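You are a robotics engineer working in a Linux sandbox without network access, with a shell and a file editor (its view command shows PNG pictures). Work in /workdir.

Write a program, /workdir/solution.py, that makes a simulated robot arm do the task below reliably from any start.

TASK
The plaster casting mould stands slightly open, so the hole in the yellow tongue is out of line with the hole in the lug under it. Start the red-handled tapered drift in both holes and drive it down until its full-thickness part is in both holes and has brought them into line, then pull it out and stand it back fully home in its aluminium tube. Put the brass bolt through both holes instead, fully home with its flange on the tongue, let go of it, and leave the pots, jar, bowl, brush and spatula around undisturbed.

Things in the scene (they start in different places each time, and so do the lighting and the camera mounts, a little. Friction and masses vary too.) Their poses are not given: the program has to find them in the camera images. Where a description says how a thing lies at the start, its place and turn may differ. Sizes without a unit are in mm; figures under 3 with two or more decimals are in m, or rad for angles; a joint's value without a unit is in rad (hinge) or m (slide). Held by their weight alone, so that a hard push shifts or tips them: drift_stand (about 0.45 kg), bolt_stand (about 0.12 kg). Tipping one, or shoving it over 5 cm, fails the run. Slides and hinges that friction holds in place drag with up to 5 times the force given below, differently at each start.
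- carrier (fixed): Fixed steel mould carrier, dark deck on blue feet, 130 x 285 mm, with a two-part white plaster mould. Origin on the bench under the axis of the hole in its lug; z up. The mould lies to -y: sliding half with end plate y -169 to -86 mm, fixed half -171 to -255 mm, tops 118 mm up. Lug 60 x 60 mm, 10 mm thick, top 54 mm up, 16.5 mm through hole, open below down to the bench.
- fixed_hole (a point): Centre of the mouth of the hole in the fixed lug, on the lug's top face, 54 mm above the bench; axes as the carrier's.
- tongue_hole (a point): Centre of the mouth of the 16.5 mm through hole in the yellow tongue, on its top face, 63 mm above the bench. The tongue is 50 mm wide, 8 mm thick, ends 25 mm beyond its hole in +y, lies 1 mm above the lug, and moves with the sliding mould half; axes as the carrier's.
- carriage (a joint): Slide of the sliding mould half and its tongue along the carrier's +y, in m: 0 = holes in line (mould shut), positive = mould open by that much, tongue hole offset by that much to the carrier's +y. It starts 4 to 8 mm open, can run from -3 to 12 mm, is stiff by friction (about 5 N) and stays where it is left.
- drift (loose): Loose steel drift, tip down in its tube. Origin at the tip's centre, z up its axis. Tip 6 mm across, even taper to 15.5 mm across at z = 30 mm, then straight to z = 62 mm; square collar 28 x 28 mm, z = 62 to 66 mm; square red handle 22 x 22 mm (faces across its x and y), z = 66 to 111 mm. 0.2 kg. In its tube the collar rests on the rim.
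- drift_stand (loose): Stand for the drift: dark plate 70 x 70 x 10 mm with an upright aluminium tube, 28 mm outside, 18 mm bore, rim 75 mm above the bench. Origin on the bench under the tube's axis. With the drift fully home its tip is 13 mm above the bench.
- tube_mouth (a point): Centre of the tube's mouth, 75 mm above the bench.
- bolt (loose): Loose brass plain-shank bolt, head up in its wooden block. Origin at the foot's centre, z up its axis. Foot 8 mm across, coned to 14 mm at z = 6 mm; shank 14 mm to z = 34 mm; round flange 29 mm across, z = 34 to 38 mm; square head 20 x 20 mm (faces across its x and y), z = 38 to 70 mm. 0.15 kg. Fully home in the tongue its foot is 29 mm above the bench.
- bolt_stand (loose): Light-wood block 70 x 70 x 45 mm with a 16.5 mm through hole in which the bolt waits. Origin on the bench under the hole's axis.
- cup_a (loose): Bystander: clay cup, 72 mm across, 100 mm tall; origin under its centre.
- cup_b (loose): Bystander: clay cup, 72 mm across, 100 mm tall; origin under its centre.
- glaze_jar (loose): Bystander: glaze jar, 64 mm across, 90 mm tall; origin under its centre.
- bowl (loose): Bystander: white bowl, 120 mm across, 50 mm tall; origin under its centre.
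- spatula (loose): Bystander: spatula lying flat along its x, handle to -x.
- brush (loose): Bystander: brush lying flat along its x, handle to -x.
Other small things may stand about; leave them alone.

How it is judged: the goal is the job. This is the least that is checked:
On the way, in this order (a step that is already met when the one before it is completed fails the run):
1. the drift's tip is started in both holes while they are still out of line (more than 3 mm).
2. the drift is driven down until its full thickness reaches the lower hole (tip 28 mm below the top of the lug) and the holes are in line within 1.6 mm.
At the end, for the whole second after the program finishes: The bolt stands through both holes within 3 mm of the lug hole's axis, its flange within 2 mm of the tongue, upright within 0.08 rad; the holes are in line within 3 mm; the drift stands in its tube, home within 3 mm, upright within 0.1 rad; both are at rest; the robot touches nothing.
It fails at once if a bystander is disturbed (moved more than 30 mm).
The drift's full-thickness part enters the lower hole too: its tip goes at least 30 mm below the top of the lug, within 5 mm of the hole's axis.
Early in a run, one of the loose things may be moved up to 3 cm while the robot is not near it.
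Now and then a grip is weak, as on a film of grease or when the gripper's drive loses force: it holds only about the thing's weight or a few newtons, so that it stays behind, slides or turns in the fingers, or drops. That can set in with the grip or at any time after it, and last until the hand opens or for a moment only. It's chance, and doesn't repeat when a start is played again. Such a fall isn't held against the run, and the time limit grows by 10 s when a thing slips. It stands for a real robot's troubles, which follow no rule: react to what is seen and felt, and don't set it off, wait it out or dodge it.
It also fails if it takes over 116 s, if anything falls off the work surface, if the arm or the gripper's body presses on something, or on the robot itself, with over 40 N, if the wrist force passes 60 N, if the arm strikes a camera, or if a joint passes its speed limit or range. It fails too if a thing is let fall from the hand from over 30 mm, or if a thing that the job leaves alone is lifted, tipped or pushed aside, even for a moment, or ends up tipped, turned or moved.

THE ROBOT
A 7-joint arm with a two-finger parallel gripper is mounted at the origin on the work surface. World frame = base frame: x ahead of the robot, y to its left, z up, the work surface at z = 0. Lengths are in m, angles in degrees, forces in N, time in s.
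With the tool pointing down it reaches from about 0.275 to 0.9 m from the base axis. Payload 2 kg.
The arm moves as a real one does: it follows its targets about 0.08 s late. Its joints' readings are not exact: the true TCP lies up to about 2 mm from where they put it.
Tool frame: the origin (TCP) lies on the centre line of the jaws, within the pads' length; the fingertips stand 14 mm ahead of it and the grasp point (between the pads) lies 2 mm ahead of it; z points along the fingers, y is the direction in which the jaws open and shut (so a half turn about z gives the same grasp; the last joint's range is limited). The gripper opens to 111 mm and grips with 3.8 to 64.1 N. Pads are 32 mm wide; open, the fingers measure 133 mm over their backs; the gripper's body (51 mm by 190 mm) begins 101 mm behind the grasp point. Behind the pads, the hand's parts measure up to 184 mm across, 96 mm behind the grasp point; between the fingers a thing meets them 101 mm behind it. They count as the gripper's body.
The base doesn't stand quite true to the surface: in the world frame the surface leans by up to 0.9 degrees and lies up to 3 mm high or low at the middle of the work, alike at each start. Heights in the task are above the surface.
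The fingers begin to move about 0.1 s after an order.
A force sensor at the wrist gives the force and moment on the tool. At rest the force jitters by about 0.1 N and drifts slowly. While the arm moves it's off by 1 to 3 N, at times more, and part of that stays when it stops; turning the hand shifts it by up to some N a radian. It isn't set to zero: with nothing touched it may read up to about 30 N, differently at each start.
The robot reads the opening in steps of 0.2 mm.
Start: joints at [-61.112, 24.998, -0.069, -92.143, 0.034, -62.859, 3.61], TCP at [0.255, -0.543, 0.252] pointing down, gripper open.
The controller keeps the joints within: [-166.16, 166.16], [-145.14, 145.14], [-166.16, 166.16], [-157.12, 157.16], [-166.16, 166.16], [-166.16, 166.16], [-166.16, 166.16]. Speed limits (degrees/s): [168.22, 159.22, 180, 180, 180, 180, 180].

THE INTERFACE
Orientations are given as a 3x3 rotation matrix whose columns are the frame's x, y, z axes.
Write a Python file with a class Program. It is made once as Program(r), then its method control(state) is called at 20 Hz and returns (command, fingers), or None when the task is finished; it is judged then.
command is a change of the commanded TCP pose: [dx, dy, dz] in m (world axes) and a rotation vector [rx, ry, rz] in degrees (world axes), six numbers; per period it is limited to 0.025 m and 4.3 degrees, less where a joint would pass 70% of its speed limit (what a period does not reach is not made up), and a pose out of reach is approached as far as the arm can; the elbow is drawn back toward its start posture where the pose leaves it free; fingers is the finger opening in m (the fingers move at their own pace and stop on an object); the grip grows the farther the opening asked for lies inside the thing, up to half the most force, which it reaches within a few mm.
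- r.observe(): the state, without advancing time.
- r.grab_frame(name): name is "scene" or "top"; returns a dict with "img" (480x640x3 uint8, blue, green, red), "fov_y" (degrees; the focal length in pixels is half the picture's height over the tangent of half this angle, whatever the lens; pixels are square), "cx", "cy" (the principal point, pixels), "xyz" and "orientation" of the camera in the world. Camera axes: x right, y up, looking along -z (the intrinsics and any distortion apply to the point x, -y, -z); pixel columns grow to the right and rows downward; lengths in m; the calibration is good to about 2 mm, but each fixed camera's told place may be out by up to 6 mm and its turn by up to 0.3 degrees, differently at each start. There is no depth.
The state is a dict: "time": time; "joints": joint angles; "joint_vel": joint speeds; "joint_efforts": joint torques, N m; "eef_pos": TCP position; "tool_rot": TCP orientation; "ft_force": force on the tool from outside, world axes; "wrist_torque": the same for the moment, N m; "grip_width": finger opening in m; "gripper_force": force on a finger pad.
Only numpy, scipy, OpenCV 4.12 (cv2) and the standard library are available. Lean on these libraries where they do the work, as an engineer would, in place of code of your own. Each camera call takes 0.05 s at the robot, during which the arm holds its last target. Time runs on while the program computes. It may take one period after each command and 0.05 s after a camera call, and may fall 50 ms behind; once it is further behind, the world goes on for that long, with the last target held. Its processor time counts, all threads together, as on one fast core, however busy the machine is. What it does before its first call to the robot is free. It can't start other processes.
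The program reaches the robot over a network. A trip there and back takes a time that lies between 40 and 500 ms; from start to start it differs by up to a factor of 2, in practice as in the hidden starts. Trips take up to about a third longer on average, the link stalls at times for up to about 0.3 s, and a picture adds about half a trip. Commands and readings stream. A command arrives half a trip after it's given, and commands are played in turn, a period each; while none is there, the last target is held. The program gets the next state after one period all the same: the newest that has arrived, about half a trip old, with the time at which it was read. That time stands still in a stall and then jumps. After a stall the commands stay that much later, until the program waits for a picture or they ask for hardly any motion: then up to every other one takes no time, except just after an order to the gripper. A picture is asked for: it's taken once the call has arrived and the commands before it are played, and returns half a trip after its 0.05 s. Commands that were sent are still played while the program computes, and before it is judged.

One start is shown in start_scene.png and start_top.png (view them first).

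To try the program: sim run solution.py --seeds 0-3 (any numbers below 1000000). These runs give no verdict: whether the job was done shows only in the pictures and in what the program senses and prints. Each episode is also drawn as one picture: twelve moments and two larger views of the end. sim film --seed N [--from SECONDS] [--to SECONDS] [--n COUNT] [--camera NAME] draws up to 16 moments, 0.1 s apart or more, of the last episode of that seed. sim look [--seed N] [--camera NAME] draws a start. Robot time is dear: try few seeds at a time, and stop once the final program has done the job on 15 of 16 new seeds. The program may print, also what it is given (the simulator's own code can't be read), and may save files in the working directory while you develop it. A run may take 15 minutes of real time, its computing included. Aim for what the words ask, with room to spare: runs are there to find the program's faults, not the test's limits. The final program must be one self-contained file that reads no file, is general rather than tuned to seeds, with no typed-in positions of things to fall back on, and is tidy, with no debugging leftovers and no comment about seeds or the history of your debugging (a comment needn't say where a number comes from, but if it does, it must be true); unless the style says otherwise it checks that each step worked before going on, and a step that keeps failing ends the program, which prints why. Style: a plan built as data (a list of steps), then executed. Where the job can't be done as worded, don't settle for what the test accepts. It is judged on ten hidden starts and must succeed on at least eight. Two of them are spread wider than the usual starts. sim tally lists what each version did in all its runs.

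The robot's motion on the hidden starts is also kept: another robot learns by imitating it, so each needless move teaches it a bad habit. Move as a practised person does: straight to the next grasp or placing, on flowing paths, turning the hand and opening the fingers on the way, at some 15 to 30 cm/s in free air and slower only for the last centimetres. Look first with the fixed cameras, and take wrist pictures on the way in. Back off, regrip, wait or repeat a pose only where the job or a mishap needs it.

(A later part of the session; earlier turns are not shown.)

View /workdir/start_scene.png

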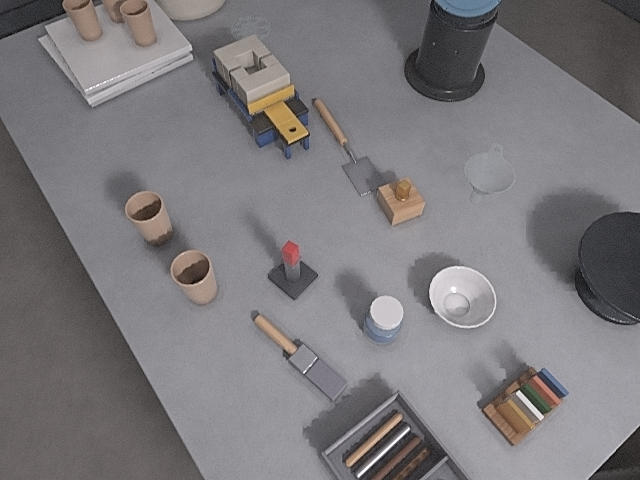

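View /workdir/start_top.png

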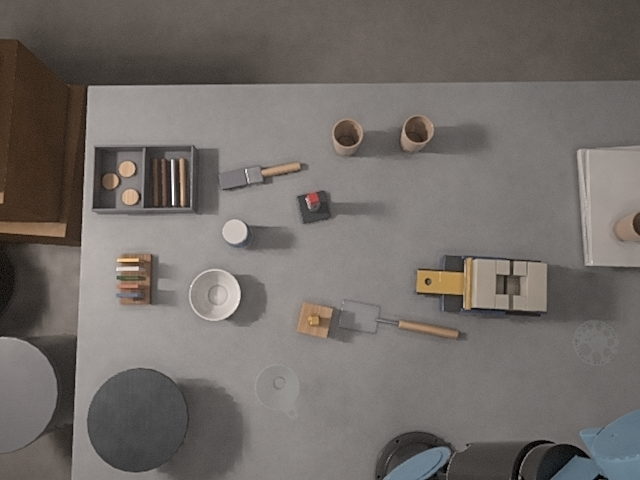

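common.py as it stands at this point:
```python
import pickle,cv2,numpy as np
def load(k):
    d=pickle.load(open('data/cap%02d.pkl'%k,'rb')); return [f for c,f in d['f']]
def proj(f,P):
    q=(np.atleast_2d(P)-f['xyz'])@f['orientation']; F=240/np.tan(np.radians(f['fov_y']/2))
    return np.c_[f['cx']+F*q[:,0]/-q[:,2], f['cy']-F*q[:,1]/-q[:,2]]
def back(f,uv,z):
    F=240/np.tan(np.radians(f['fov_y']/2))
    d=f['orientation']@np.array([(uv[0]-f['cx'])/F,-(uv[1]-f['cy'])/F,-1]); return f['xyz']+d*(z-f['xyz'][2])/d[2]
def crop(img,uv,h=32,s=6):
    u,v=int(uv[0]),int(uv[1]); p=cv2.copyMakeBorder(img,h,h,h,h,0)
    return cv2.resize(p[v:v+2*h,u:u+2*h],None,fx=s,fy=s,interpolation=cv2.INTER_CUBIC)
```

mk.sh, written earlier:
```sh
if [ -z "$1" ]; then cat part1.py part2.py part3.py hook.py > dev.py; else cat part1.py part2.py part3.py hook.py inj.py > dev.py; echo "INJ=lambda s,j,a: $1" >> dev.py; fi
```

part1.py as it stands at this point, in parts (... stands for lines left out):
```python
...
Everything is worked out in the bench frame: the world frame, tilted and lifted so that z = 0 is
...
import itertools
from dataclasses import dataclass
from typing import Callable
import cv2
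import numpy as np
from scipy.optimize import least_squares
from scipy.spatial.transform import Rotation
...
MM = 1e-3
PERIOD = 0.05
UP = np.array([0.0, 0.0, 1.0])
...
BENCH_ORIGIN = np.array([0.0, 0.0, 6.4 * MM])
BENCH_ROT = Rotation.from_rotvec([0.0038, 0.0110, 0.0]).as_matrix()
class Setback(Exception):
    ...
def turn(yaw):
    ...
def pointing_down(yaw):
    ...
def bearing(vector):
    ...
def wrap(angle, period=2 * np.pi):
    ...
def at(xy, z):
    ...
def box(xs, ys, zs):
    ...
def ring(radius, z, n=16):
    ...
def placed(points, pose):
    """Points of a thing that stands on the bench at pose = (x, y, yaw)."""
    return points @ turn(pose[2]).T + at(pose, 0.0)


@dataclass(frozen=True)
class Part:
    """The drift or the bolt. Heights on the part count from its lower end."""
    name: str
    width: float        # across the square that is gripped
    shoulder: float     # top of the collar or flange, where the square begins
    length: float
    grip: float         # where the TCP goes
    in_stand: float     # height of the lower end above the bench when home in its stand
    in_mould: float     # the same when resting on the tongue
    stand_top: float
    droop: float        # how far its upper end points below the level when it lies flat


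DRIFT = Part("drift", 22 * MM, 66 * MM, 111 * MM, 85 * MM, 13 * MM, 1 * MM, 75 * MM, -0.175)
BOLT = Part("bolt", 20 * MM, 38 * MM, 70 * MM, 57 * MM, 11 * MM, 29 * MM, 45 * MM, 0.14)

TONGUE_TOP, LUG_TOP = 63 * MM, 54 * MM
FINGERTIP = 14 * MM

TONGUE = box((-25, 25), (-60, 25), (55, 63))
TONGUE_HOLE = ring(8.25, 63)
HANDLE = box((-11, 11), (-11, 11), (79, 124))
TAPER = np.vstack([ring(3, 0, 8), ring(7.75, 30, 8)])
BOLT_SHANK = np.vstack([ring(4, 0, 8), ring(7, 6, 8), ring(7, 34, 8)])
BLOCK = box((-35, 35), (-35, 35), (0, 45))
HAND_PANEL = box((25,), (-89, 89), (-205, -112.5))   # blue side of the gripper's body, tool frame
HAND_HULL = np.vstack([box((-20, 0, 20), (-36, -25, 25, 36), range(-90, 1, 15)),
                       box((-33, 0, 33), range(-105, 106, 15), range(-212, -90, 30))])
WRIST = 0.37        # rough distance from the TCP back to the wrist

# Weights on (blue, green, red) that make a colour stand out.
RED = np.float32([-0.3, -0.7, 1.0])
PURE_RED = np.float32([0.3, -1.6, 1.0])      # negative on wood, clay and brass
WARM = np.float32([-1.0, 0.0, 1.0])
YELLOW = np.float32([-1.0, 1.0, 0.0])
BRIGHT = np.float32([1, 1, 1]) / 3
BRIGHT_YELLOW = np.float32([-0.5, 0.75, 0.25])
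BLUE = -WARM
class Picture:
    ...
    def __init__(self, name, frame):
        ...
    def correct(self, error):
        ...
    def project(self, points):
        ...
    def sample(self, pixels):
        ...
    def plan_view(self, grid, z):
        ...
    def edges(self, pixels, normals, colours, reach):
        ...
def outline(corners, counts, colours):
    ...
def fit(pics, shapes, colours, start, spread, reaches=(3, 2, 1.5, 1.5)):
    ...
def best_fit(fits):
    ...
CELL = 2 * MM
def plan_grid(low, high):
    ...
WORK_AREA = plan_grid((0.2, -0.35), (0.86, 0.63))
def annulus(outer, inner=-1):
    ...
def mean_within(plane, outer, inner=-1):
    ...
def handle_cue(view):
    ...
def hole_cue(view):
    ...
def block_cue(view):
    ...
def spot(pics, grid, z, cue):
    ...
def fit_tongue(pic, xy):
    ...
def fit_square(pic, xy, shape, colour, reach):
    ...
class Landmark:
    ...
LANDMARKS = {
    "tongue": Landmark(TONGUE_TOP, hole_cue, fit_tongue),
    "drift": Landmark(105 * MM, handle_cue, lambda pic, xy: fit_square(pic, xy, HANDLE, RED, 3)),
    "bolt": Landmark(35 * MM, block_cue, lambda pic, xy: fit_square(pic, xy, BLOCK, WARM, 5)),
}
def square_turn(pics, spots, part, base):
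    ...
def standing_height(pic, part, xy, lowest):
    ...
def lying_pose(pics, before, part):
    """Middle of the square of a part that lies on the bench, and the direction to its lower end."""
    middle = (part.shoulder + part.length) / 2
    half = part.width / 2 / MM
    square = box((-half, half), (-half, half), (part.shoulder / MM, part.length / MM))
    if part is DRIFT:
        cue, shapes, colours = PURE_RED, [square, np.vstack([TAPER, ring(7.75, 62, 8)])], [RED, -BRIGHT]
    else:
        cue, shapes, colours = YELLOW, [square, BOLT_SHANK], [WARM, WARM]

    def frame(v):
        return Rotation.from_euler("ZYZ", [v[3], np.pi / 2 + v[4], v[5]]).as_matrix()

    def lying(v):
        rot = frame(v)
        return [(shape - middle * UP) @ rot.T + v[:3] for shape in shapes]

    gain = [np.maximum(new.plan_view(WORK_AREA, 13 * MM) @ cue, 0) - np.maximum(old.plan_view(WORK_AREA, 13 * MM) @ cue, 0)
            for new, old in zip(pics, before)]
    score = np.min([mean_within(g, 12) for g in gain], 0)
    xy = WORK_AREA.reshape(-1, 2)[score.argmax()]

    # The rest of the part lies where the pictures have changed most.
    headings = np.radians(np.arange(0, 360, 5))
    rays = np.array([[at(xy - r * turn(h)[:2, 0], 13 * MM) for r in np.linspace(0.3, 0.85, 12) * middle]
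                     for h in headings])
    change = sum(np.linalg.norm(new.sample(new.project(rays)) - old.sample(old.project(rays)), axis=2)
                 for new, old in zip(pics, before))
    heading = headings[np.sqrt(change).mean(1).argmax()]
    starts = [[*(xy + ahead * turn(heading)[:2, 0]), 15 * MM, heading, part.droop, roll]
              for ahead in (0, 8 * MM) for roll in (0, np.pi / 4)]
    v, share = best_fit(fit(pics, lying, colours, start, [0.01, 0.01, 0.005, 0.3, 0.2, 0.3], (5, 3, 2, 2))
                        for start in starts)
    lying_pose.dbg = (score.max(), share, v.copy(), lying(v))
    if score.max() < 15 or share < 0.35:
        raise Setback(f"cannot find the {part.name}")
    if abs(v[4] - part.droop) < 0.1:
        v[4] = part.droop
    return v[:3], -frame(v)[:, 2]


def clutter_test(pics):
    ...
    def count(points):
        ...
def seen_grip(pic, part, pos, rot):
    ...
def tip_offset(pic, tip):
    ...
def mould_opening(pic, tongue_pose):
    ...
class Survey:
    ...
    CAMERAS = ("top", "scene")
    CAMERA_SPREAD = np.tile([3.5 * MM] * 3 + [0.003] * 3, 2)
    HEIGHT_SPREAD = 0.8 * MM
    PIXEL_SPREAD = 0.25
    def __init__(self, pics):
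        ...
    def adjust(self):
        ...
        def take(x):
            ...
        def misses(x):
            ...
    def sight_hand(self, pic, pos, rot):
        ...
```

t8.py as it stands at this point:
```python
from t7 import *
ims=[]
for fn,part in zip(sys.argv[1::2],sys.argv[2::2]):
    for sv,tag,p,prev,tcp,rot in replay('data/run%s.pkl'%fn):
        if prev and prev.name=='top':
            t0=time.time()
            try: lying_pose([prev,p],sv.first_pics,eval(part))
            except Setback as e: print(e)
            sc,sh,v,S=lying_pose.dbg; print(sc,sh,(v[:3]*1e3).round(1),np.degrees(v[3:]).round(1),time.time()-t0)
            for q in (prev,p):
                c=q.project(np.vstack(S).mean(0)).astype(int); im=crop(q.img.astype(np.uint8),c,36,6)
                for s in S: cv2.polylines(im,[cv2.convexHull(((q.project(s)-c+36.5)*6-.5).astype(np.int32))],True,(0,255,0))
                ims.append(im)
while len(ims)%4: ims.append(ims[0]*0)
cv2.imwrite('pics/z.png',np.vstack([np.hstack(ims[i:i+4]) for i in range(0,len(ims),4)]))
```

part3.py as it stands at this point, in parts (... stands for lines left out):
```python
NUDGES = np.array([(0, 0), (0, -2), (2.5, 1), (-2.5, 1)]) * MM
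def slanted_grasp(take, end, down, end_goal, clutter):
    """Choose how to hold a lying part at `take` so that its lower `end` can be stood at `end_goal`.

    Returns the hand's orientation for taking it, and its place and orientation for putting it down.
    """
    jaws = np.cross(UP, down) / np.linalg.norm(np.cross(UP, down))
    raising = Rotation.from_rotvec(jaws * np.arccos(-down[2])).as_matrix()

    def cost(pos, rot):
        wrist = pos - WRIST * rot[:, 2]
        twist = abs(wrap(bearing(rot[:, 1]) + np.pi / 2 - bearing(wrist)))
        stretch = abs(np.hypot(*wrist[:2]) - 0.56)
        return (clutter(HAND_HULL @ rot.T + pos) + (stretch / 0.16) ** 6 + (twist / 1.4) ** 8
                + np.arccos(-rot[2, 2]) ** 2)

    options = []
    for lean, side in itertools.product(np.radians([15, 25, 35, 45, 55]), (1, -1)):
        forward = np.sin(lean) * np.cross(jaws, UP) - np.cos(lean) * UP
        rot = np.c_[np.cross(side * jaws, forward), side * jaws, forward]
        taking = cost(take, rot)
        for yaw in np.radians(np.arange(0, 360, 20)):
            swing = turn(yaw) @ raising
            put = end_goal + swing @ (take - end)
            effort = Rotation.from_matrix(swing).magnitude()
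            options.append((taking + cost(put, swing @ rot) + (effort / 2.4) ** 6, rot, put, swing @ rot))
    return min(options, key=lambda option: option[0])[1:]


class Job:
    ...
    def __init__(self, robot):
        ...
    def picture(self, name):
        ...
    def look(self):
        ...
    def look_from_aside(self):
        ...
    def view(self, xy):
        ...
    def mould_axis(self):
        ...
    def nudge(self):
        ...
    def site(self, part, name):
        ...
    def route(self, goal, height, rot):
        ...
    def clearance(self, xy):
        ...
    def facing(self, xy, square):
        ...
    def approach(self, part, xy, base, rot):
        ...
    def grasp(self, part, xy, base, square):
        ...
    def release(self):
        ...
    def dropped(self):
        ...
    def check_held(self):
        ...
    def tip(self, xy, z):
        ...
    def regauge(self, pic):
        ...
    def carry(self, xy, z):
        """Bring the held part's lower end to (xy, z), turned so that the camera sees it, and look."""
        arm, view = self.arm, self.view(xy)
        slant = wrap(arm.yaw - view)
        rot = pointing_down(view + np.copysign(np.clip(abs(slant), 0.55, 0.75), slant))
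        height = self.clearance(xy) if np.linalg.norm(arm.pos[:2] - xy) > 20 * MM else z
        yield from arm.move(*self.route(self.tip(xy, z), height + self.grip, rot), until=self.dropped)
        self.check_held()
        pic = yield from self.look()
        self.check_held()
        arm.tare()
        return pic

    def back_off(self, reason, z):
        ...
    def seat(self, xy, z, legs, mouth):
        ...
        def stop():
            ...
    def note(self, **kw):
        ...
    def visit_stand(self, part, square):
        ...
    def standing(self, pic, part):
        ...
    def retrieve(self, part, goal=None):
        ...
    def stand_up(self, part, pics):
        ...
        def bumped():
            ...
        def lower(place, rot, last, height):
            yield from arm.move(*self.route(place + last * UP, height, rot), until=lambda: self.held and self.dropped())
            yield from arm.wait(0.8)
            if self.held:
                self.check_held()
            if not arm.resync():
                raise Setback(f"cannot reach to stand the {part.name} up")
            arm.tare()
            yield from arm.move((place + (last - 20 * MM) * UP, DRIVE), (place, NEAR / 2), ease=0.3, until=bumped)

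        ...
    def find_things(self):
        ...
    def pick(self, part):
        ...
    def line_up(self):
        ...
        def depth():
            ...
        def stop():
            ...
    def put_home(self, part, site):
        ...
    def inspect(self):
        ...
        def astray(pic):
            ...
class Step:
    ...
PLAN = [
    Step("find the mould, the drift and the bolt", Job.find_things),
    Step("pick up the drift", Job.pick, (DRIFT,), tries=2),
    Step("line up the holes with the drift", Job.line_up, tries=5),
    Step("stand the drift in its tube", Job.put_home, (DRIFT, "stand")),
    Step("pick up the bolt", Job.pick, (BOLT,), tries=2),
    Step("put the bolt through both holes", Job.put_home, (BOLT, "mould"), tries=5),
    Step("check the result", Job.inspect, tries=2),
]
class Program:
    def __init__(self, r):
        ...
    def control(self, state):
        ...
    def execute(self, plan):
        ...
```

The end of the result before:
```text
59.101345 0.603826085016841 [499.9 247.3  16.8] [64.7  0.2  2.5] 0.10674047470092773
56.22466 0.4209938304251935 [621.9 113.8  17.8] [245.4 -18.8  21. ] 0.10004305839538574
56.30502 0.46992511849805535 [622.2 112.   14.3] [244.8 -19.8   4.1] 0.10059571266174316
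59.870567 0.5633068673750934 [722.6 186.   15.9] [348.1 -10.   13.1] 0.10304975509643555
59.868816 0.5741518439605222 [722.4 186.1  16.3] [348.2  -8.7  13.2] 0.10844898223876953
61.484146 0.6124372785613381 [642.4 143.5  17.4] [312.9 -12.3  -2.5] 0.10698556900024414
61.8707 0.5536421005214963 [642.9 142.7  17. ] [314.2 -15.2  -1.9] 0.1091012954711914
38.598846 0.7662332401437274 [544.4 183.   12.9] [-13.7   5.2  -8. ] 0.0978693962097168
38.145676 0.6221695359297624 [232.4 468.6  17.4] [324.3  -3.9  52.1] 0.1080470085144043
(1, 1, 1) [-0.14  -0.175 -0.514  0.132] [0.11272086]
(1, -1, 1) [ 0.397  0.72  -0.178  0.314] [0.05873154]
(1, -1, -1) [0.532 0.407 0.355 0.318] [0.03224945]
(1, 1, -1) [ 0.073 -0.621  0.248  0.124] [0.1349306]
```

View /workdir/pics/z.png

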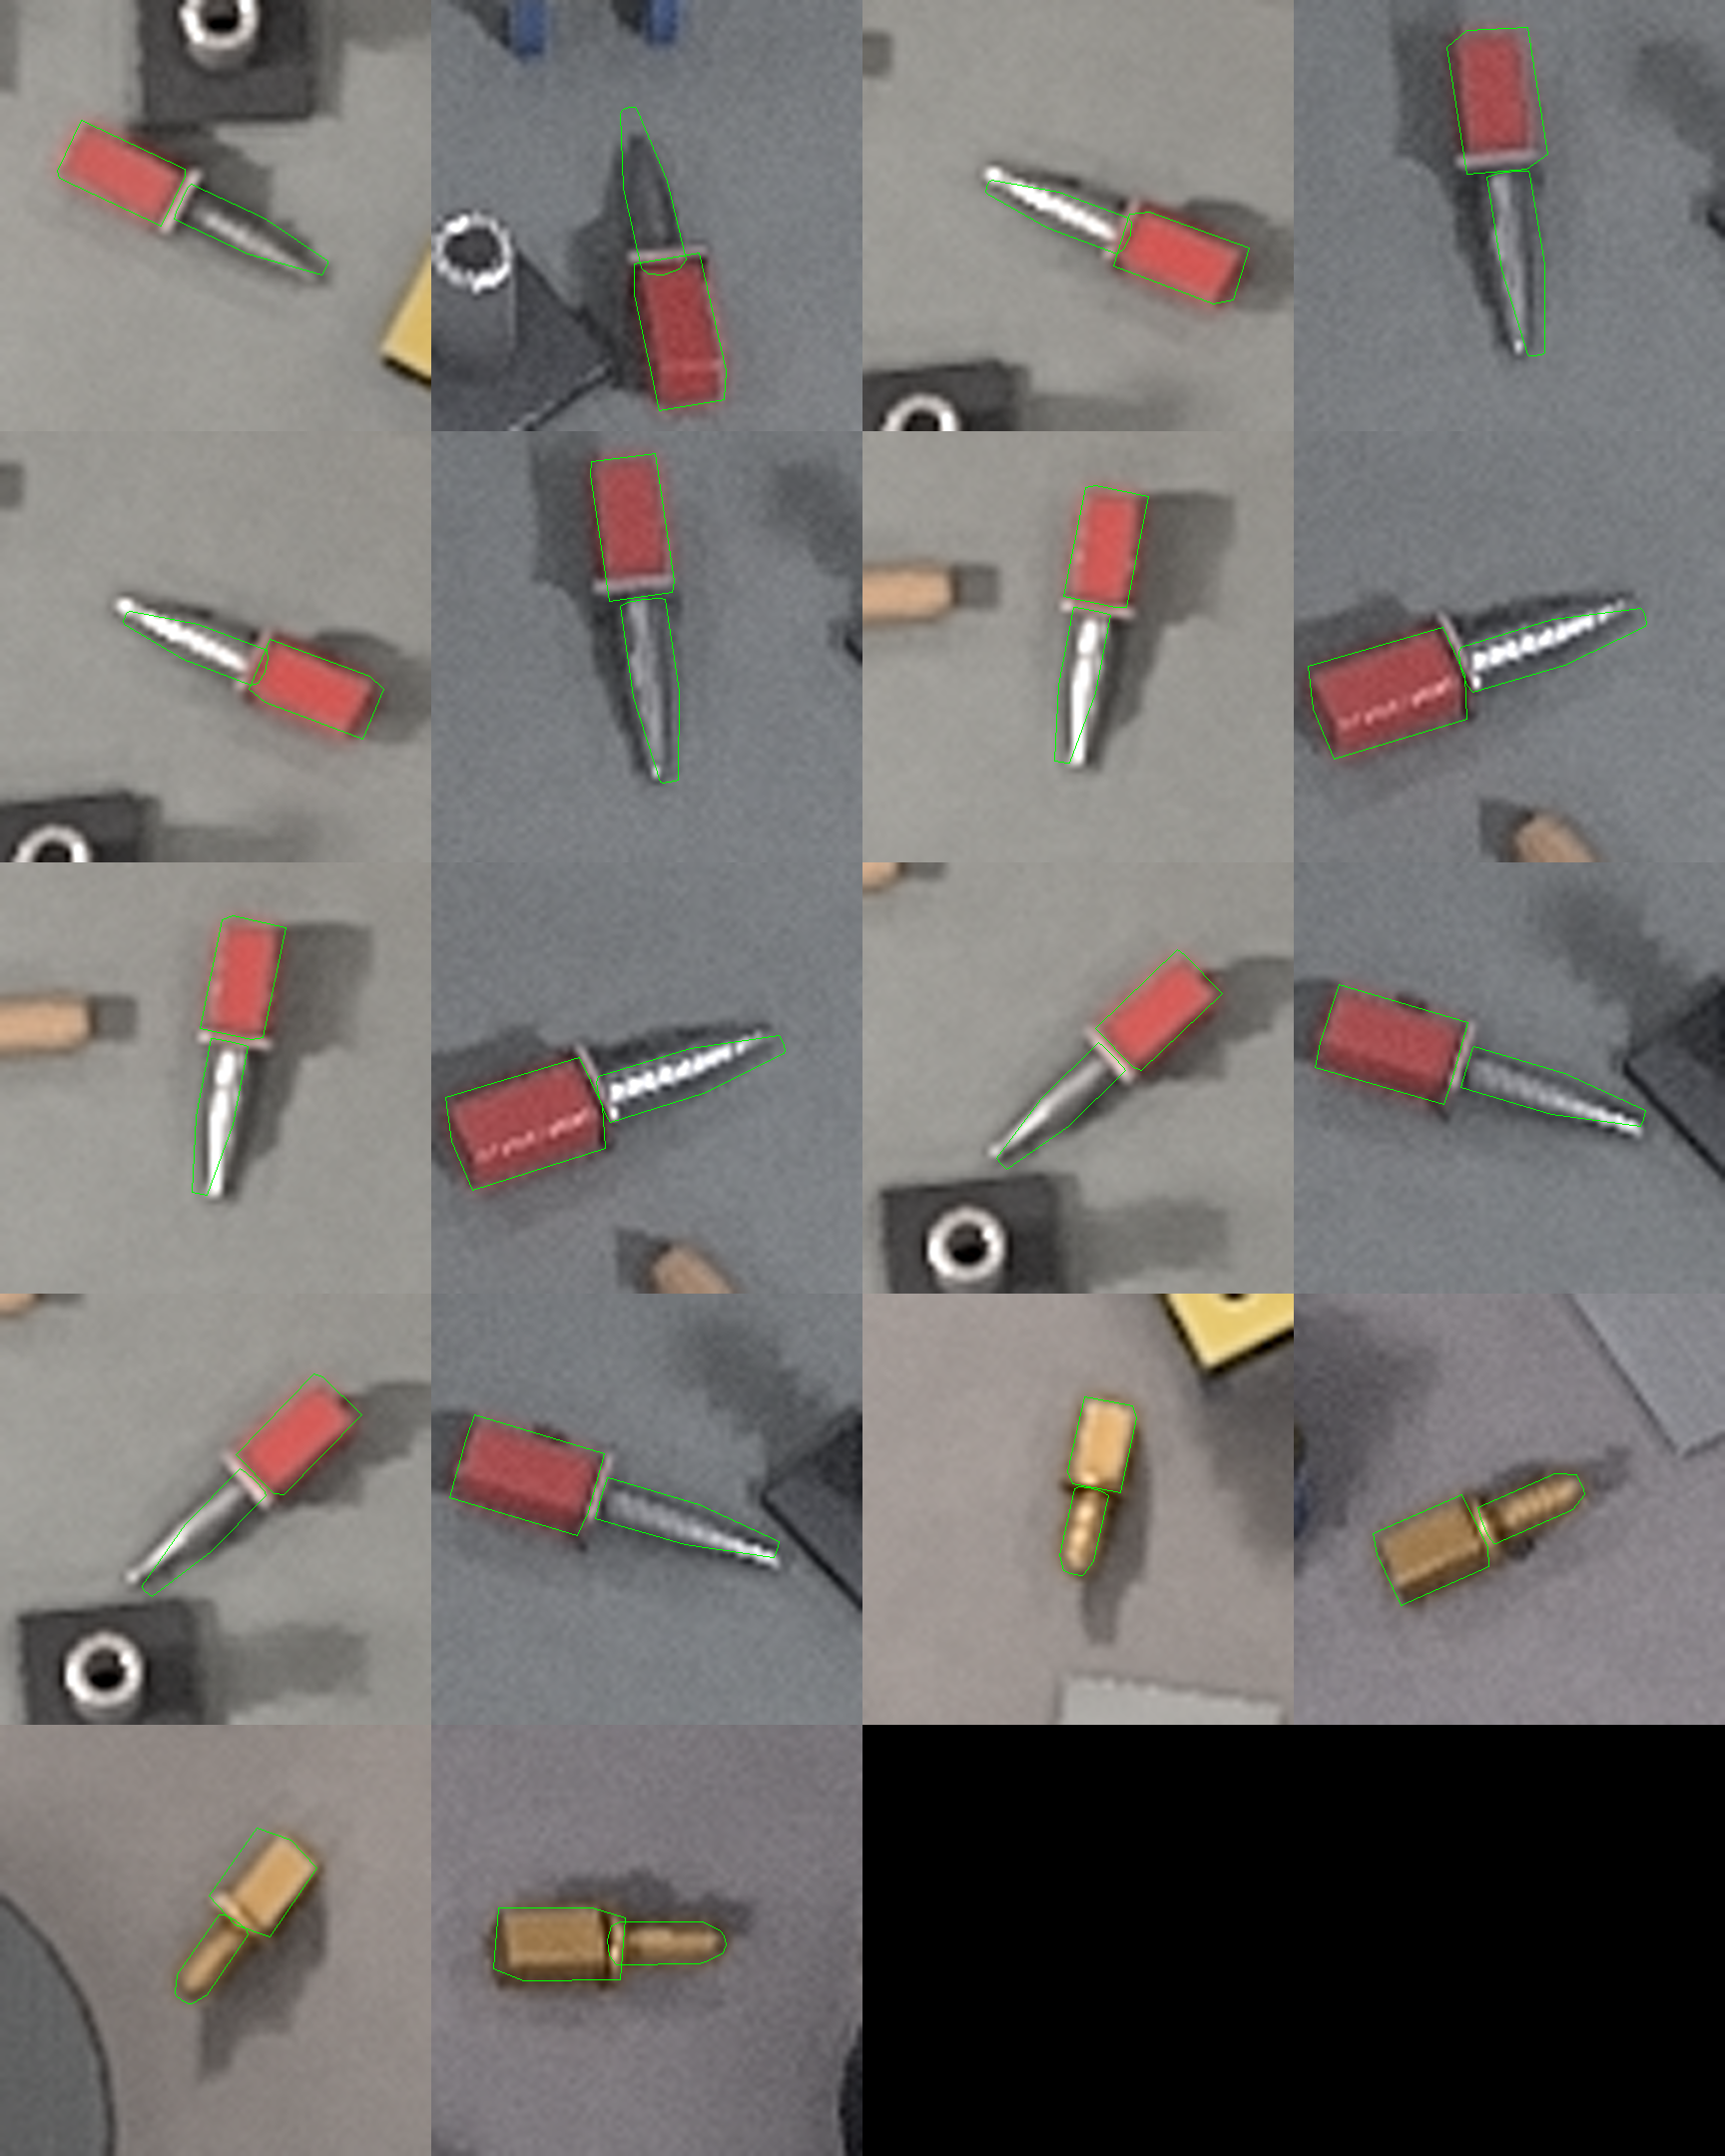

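```bash
cd /workdir; sim film --seed 0 --from 60 --to 73 --n 9 --camera scene; python3 - <<'E'
import pickle,numpy as np
np.set_printoptions(suppress=True,linewidth=200)
for f,a,b in(('006',59,64),('006',69,73)):
  log,pics=pickle.load(open('data/run%s.pkl'%f,'rb'))
  for l in log[::5]:
    if a<l[1]<b: print('%.1f'%l[1],(l[2]*1e3).round(),((l[3]-l[2])*1e3).round(),l[4].round(1),round(l[5]*1e3,1),round(l[6]),l[7].round())
E
cp pics/part_3_0.png pics/z.png
```

View /workdir/pics/z.png

```text
picture: /workdir/pics/part_3_0.png
59.0 [724. 186.  79.] [  0.   0. -24.] [-1.5  7.2  0.5] 40.0 0 [ 12.  57.   6. -58.   2. -79.  27.]
59.3 [723. 186.  54.] [1. 0. 1.] [-1.4  7.6 -0.1] 40.0 0 [ 11.  58.   7. -59.   1. -77.  27.]
59.5 [724. 186.  55.] [-0.  0.  0.] [-1.3  7.   0.6] 40.0 0 [ 11.  58.   7. -59.   1. -77.  27.]
59.7 [724. 186.  55.] [-0.  0. -1.] [ 0.1 -0.1 -0.2] 40.0 0 [ 11.  58.   7. -59.   1. -77.  28.]
60.0 [724. 186.  55.] [ 0.  0. -4.] [ 0.  -0.1 -0.1] 40.0 0 [ 11.  58.   8. -59.   0. -77.  28.]
60.2 [724. 186.  55.] [ 0.  0. -8.] [ 0.1 -0.1 -0.1] 40.0 0 [ 11.  58.   8. -59.  -0. -77.  28.]
60.5 [724. 186.  53.] [-0. -0. -9.] [-0.  -0.1  0.1] 40.0 0 [ 10.  58.   9. -60.  -0. -77.  28.]
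60.8 [724. 186.  48.] [ 0.  0. -8.] [-0.1 -0.4  0. ] 40.0 0 [ 10.  58.   9. -60.  -1. -76.  28.]
61.0 [724. 186.  44.] [ 0.  0. -8.] [ 0.3 -0.5  0.3] 40.0 0 [ 10.  58.   9. -60.  -1. -76.  28.]
61.2 [724. 186.  41.] [  0.   0. -12.] [ 0.3 -0.3 -0.2] 40.0 0 [ 10.  58.   9. -60.  -1. -76.  29.]
61.5 [724. 186.  37.] [  0.   0. -12.] [-0.1 -0.5  0.2] 40.0 0 [ 10.  59.  10. -60.  -1. -75.  29.]
61.8 [724. 186.  30.] [ 0.  0. -5.] [0.1 0.3 0. ] 40.0 0 [ 10.  59.  10. -60.  -2. -75.  29.]
62.0 [723. 186.  24.] [0. 0. 1.] [ 0.2  0.1 -0.2] 40.0 0 [ 10.  59.  10. -61.  -2. -74.  29.]
62.3 [724. 186.  24.] [ 0.  0. 13.] [-0.4 -0.5  2.8] 21.9 32 [ 10.  59.  10. -61.  -2. -74.  29.]
62.5 [724. 186.  24.] [ 0.  0. 55.] [ 0.1 -0.4 -0.5] 21.9 32 [ 10.  59.  10. -61.  -2. -74.  29.]
62.8 [722. 186.  30.] [ 1.  0. 95.] [ 0.1 -1.  -3.8] 21.9 32 [ 10.  59.  10. -61.  -2. -75.  29.]
63.0 [724. 185.  65.] [  0.   1. 105.] [-0.6 -0.1 -3.1] 21.9 32 [ 10.  57.  11. -60.  -2. -77.  29.]
63.3 [724. 186. 120.] [-4.  1. 88.] [ 0.2  0.1 -3.4] 21.9 32 [  9.  54.  11. -58.  -2. -82.  30.]
63.5 [724. 186. 153.] [-30.   5.  61.] [-0.1  0.9 -2.3] 21.9 32 [  9.  52.  11. -56.  -2. -86.  30.]
63.8 [724. 186. 198.] [-59.   9.  16.] [ 2.2  0.2 -3. ] 21.9 32 [  9.  50.  12. -54.  -2. -89.  31.]
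69.3 [552. 213. 113.] [ 0.  0. -0.] [-0.6  0.1 -0.1] 21.9 32 [  93.   85.  -60. -116.  -14.   -8.  116.]
69.5 [552. 213. 112.] [ 0. -0.  0.] [-0.1 -0.  -0.1] 21.9 32 [  93.   85.  -60. -115.  -13.   -8.  116.]
69.8 [552. 213. 112.] [-0. -0.  3.] [-0.1 -0.  -0.2] 21.9 32 [  93.   85.  -61. -115.  -13.   -8.  115.]
70.0 [552. 212. 112.] [-0.  0. 35.] [ 0.1  0.1 -0. ] 21.9 32 [  93.   85.  -61. -115.  -12.   -8.  115.]
70.2 [552. 212. 112.] [-0. -2. 47.] [ 0.1 -0.4  2.5] 49.4 0 [  93.   85.  -61. -115.  -12.   -8.  114.]
70.5 [552. 213. 133.] [-1. -5. 27.] [0.5 0.2 2.1] 50.1 0 [  93.   83.  -62. -116.  -12.   -9.  112.]
70.8 [551. 214. 160.] [-1. -9.  2.] [-1.6  0.6  2.2] 50.1 0 [  92.   77.  -63. -118.  -15.   -5.  106.]
70.9 [551. 211. 163.] [-1. -9. -0.] [-0.7 -0.8  2.2] 50.1 0 [  91.   72.  -62. -121.  -19.    1.   99.]
71.2 [550. 205. 163.] [-1. -6. -0.] [-3.2 -1.1  2.3] 50.1 0 [  84.   59.  -58. -125.  -27.    8.   81.]
71.5 [548. 202. 163.] [-0. -6.  1.] [-3.3 -1.7  3.3] 50.1 0 [  74.   44.  -49. -125.  -36.    4.   66.]
71.7 [547. 202. 164.] [ 1. -8.  1.] [-4.3 -1.7  3.1] 50.1 0 [  58.   30.  -31. -124.  -42.   -6.   54.]
72.0 [549. 196. 167.] [-1. -3. -2.] [-4.8 -3.1  4.4] 50.1 0 [  24.   20.    5. -122.  -32.  -22.   23.]
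72.3 [549. 190. 167.] [-2.  3. -2.] [-4.7 -3.7  4.9] 50.1 0 [   9.   21.   19. -115.  -17.  -37.   -6.]
```

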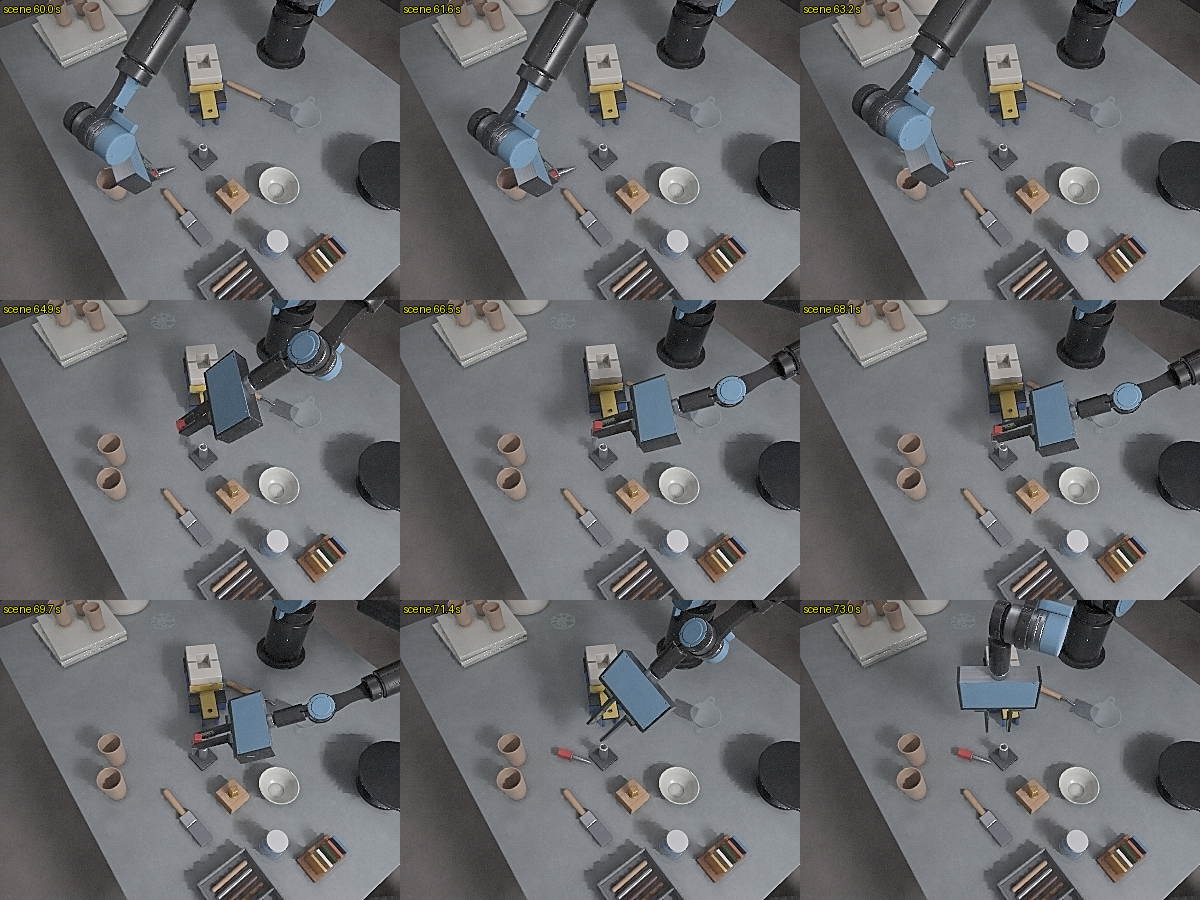

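```bash
cd /workdir; python3 - <<'E'
s=open('part1.py').read()
s=s.replace("[square, np.vstack([TAPER, ring(7.75, 62, 8)])], [RED, -BRIGHT]","[square], [RED]")
old=s[s.index("    starts = [[*(xy + ahead"):s.index("    lying_pose.dbg")]
s=s.replace(old,'''    starts = [[*(xy + ahead * turn(heading)[:2, 0]), part.lying, heading] for ahead in (0, 8 * MM)]
    v, share = best_fit(fit(pics, lying, colours, start, [0.01, 0.01, 0.001, 0.3], (5, 3, 2, 2)) for start in starts)
''')
s=s.replace('''    if abs(v[4] - part.droop) < 0.1:
        v[4] = part.droop
''','').replace('''from_euler("ZYZ", [v[3], np.pi / 2 + v[4], v[5]])''','''from_euler("ZY", [v[3], np.pi / 2 + part.droop])''')
s=s.replace("    droop: float        # how far its upper end points below the level when it lies flat\n","    lying: float        # when it lies on the bench: height of the square's middle,\n    droop: float        # and how far its upper end points below the level\n").replace("75 * MM, -0.175","75 * MM, 18.5 * MM, -0.175").replace("45 * MM, 0.14","45 * MM, 12 * MM, 0.14").replace("WRIST = 0.37","WRIST = 0.36")
open('part1.py','w').write(s)
s=open('part3.py').read()
old=s[s.index("        stretch = abs("):s.index("    options = []")]
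s=s.replace(old,'''        stretch = abs(np.hypot(*wrist[:2]) - 0.6)
        outward = max(rot[:2, 2] @ pos[:2] / np.hypot(*pos[:2]), 0)    # straightens the wrist
        return (clutter(HAND_HULL @ rot.T + pos) + (stretch / 0.22) ** 10 + (twist / 1.4) ** 8
                + (outward / 0.25) ** 4 + np.arccos(-rot[2, 2]) ** 4)

''')
s=s.replace("            arm.tare()\n            yield from arm.move((place + (last","            if self.held: self.picture('top'); self.picture('scene')\n            arm.tare()\n            yield from arm.move((place + (last")
open('part3.py','w').write(s)
E
python3 t8.py 004 DRIFT 006 DRIFT 007 BOLT; sh mk.sh "j.held is DRIFT and 0.06<np.linalg.norm(a.pos[:2]-j.stands[j.held])"; echo "PLAN=[Step(p.name,p.action,p.args,2) for p in PLAN[:3]]" >> dev.py;  sim run dev.py --seeds 0
cat > vp3.py <<'E'
import sys
from common import *
exec(open('part1.py').read())
ims=[]
for fn in sys.argv[1:]:
  log,pics=pickle.load(open(fn,'rb'))
  for tag,n,f,tcp,rot in pics[2:]:
    if rot[2,2]>-.97: p=Picture(n,f); ims.append(crop(f['img'],p.project(tcp-[0,0,.04]),55,7))
cv2.imwrite('pics/z.png',np.vstack([np.hstack(ims[i:i+2]) for i in range(0,len(ims),2)]))
E
python3 vp3.py data/run008.pkl
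```

View /workdir/pics/z.png

```text
59.201664 0.7777548577727341 [441.6 271.4  18.5] [76.8] 0.07017636299133301
59.101345 0.9004282398921687 [500.3 248.   18.1] [61.6] 0.07256603240966797
56.22466 0.7191828074978619 [623.1 114.8  18.2] [243.6] 0.07335829734802246
56.30502 0.7192427268842372 [622.7 114.5  18.2] [243.6] 0.07033109664916992
59.870567 0.8109048078226488 [722.3 186.3  17.8] [352.8] 0.07065629959106445
59.868816 0.8069366466167361 [722.1 186.4  17.7] [352.5] 0.06987881660461426
61.484146 0.7918457303728376 [642.3 143.6  17.8] [309.9] 0.06872153282165527
61.8707 0.8055811950138637 [642.4 143.4  17.8] [310.1] 0.07083797454833984
38.598846 0.6960821422208258 [544.3 183.   11.9] [-13.8] 0.06169009208679199
38.145676 0.6352607820385187 [231.6 466.6  11.2] [319.9] 0.0666804313659668
seed 0: ran (20.93 s, 0.41 s of it while the program computed)
  peaks (forces smoothed over 0.04 s; joint_speed as a share of its limit): {'wrist_N': 36.97, 'joint_speed': 0.25}
  printed:
      5.3 pick up the drift {'relook': [-0.9, -0.3], 'share': 0.7419500134207986}
      INJECT 7.45 [0.51 0.17 0.2 ]
    9.1 s, line up the holes with the drift: the drift slipped out of the fingers
    the drift lies on the bench
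      13.7 line up the holes with the drift {'middle': [501.2, 184.1, 18.2], 'down': [-607.8, -774.7, -174.1], 'take': [502.1, 185.3, 25.0], 'put': [559.0, 202.0, 112.1], 'tz': [-436.5, -556.3, -707.1], 'pz': [-18.8, 572.9, -819.4]}
    19.2 s, line up the holes with the drift: the drift slipped out of the fingers
    giving up: could not line up the holes with the drift in 2 tries
    data/run008.pkl min pad N 0.0 weak ticks 3
seed 0 drawn, picture: /workdir/pics/film_24_0.png
1 run
Traceback (most recent call last):
  File "/workdir/vp3.py", line 9, in <module>
    cv2.imwrite('pics/z.png',np.vstack([np.hstack(ims[i:i+2]) for i in range(0,len(ims),2)]))
                             ~~~~~~~~~^^^^^^^^^^^^^^^^^^^^^^^^^^^^^^^^^^^^^^^^^^^^^^^^^^^^^^
ValueError: need at least one array to concatenate
```

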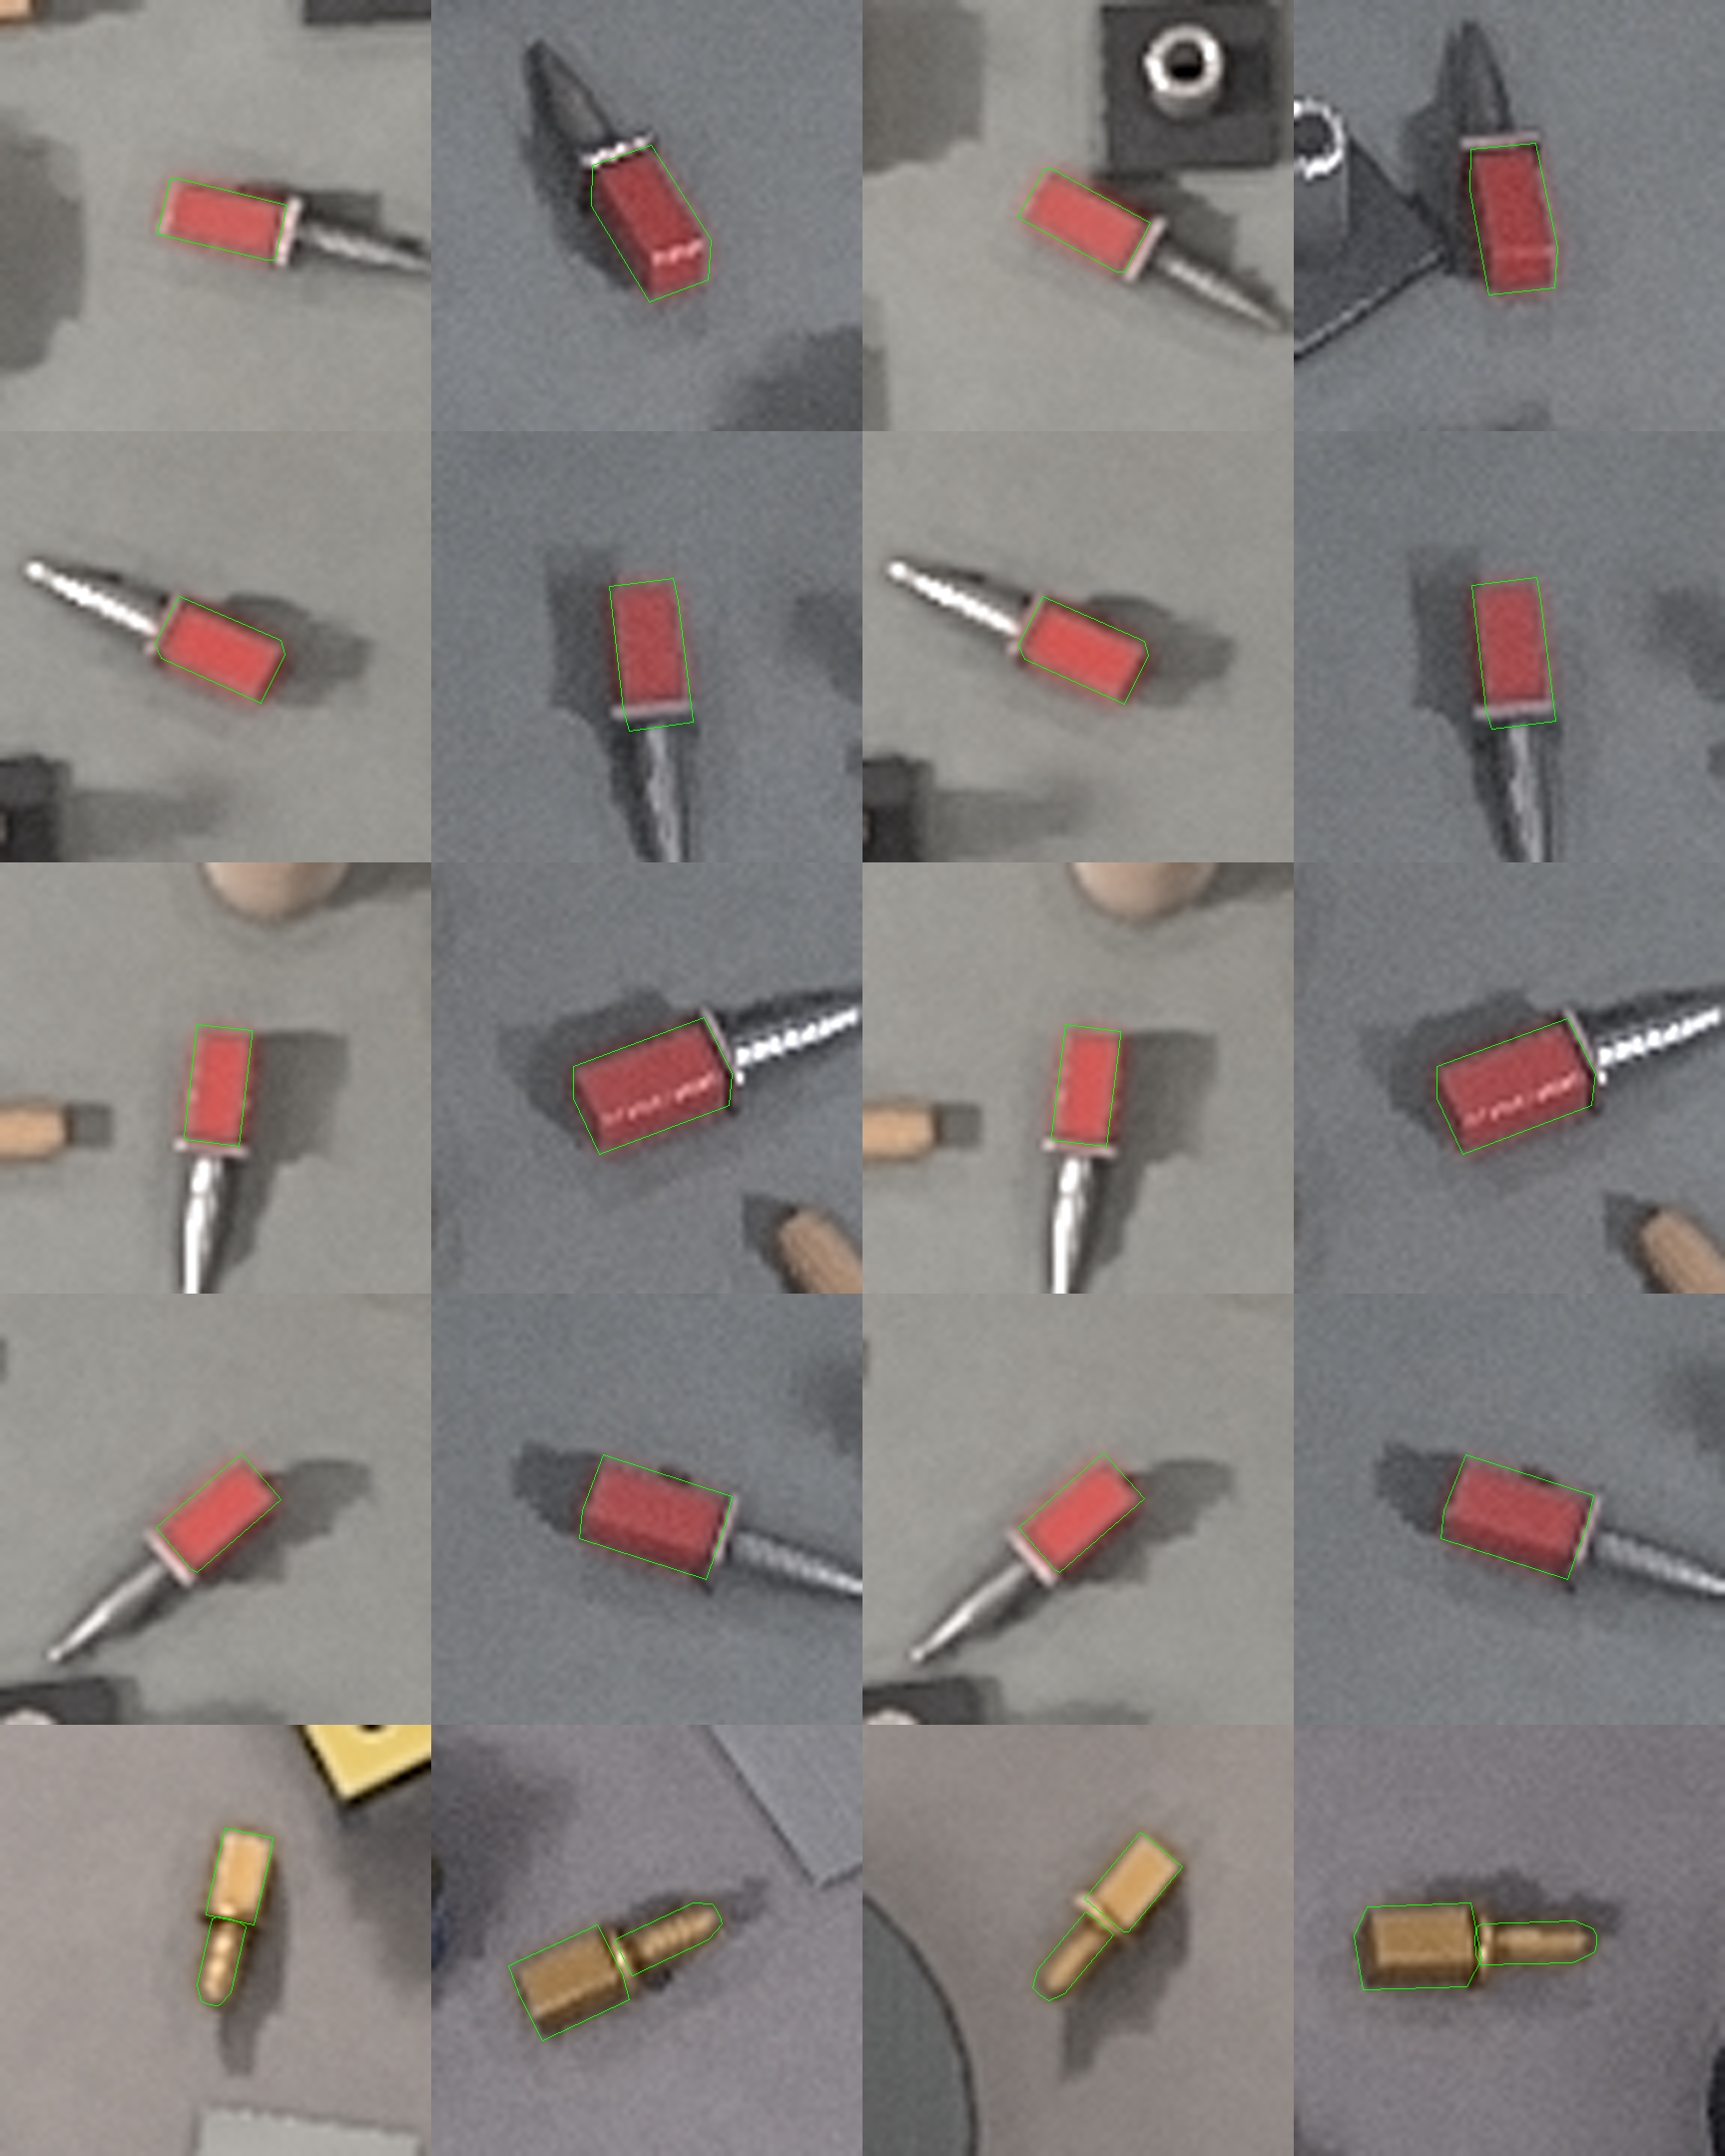

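```bash
cd /workdir; sim film --seed 0 --from 13 --to 20 --n 6 --camera scene; cp pics/part_4_0.png pics/z.png; cat > lg.py <<'E'
import pickle,numpy as np,sys
np.set_printoptions(suppress=True,linewidth=200)
log,pics=pickle.load(open('data/run%s.pkl'%sys.argv[1],'rb'))
for l in log[::int(sys.argv[4])]:
    if float(sys.argv[2])<l[1]<float(sys.argv[3]): print('%.1f'%l[1],(l[2]*1e3).round(1),((l[3]-l[2])*1e3).round(1),l[4].round(1),round(l[5]*1e3,1),round(l[6]),l[7].round())
E
python3 lg.py 008 15.5 20 4; python3 t8.py 008 DRIFT; cp pics/z.png pics/z2.png;  cp pics/part_4_0.png pics/z.png
```

View /workdir/pics/z2.png

```text
picture: /workdir/pics/part_4_0.png
15.5 [485.1 113.1 189.6] [ 17.   72.2 -54.3] [-6.3 -5.5  2.1] 40.0 0 [ 26.  40.  -1. -88. -11. -87. -11.]
15.7 [495.7 158.6 182. ] [  6.4  26.6 -82.4] [-5.  -4.5  3.5] 40.0 0 [ 29.  45.   2. -81. -14. -94. -13.]
15.9 [500.8 187.7 154.7] [  1.3  -2.4 -87.9] [-4.2 -4.3  2.4] 40.0 0 [ 31.  50.   4. -77. -15. -97. -14.]
16.1 [502.2 185.6 124.7] [ -0.1  -0.3 -69.5] [-5.1 -5.8  4. ] 40.0 0 [ 31.  52.   4. -78. -15. -94. -13.]
16.3 [502.8 184.1  84. ] [ -0.7   1.2 -29. ] [-4.7 -5.7  2.9] 40.0 0 [ 31.  55.   3. -78. -15. -91. -13.]
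16.5 [501.4 184.2  57.4] [ 0.7  1.  -2.4] [-5.3 -4.7  3.3] 40.0 1 [ 31.  57.   3. -78. -15. -89. -12.]
16.7 [500.9 183.6  56.1] [ 1.2  1.7 -1.1] [-6.7 -5.8  8.8] 40.0 3 [ 31.  57.   3. -78. -15. -89. -12.]
16.9 [501.3 184.   56.1] [ 0.8  1.3 -1.1] [-6.3 -7.   7.4] 40.0 2 [ 31.  57.   2. -78. -15. -89. -12.]
17.1 [502.  184.7  56.1] [ 0.1  0.6 -1.7] [ 0.2  0.2 -0.4] 40.0 2 [ 31.  57.   2. -78. -15. -89. -13.]
17.3 [502.3 185.1  56. ] [-0.2  0.1 -4.3] [0.5 0.4 0. ] 40.0 2 [ 31.  57.   2. -78. -14. -89. -13.]
17.5 [502.3 185.1  55.9] [-0.2  0.2 -7.2] [0.6 0.6 1.2] 40.0 2 [ 31.  57.   2. -78. -14. -89. -13.]
17.7 [502.3 185.   55.4] [-0.2  0.3 -9. ] [-0.3  2.9  9.4] 40.0 5 [ 32.  58.   2. -78. -14. -89. -13.]
17.9 [502.3 184.6  54.9] [-0.2  0.6 -8.4] [-1.1  4.9 19.2] 40.0 8 [ 32.  58.   2. -78. -14. -89. -13.]
18.1 [501.9 183.7  53.9] [ 0.2  1.6 -7.4] [-2.7  5.5 29.4] 40.0 12 [ 32.  58.   1. -78. -14. -89. -13.]
18.3 [504.3 181.9  52.6] [-2.2  3.4 -3.3] [ 4.6 -3.  19.9] 22.2 9 [ 32.  58.   1. -78. -14. -89. -13.]
18.5 [504.1 181.7  51.6] [-2.   3.5 -0.5] [ 4.5 -2.8 17.9] 16.2 8 [ 32.  58.   1. -78. -14. -88. -13.]
18.7 [504.2 181.7  51.6] [-2.   3.6 -0.4] [ 4.4 -2.7 17.3] 16.0 8 [ 32.  58.   1. -78. -14. -88. -13.]
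18.9 [503.2 183.5  52.1] [-1.1  1.8 -1. ] [ 2.2 -0.9  3.4] 16.0 3 [ 32.  58.   1. -78. -14. -88. -13.]
19.1 [502.9 184.2  52.1] [-0.8  1.1 -1. ] [ 2.4 -1.3  3.5] 16.0 3 [ 32.  58.   1. -78. -14. -88. -13.]
58.127155 0.904842759050974 [501.2 184.1  18.2] [51.9] 0.05860567092895508
```

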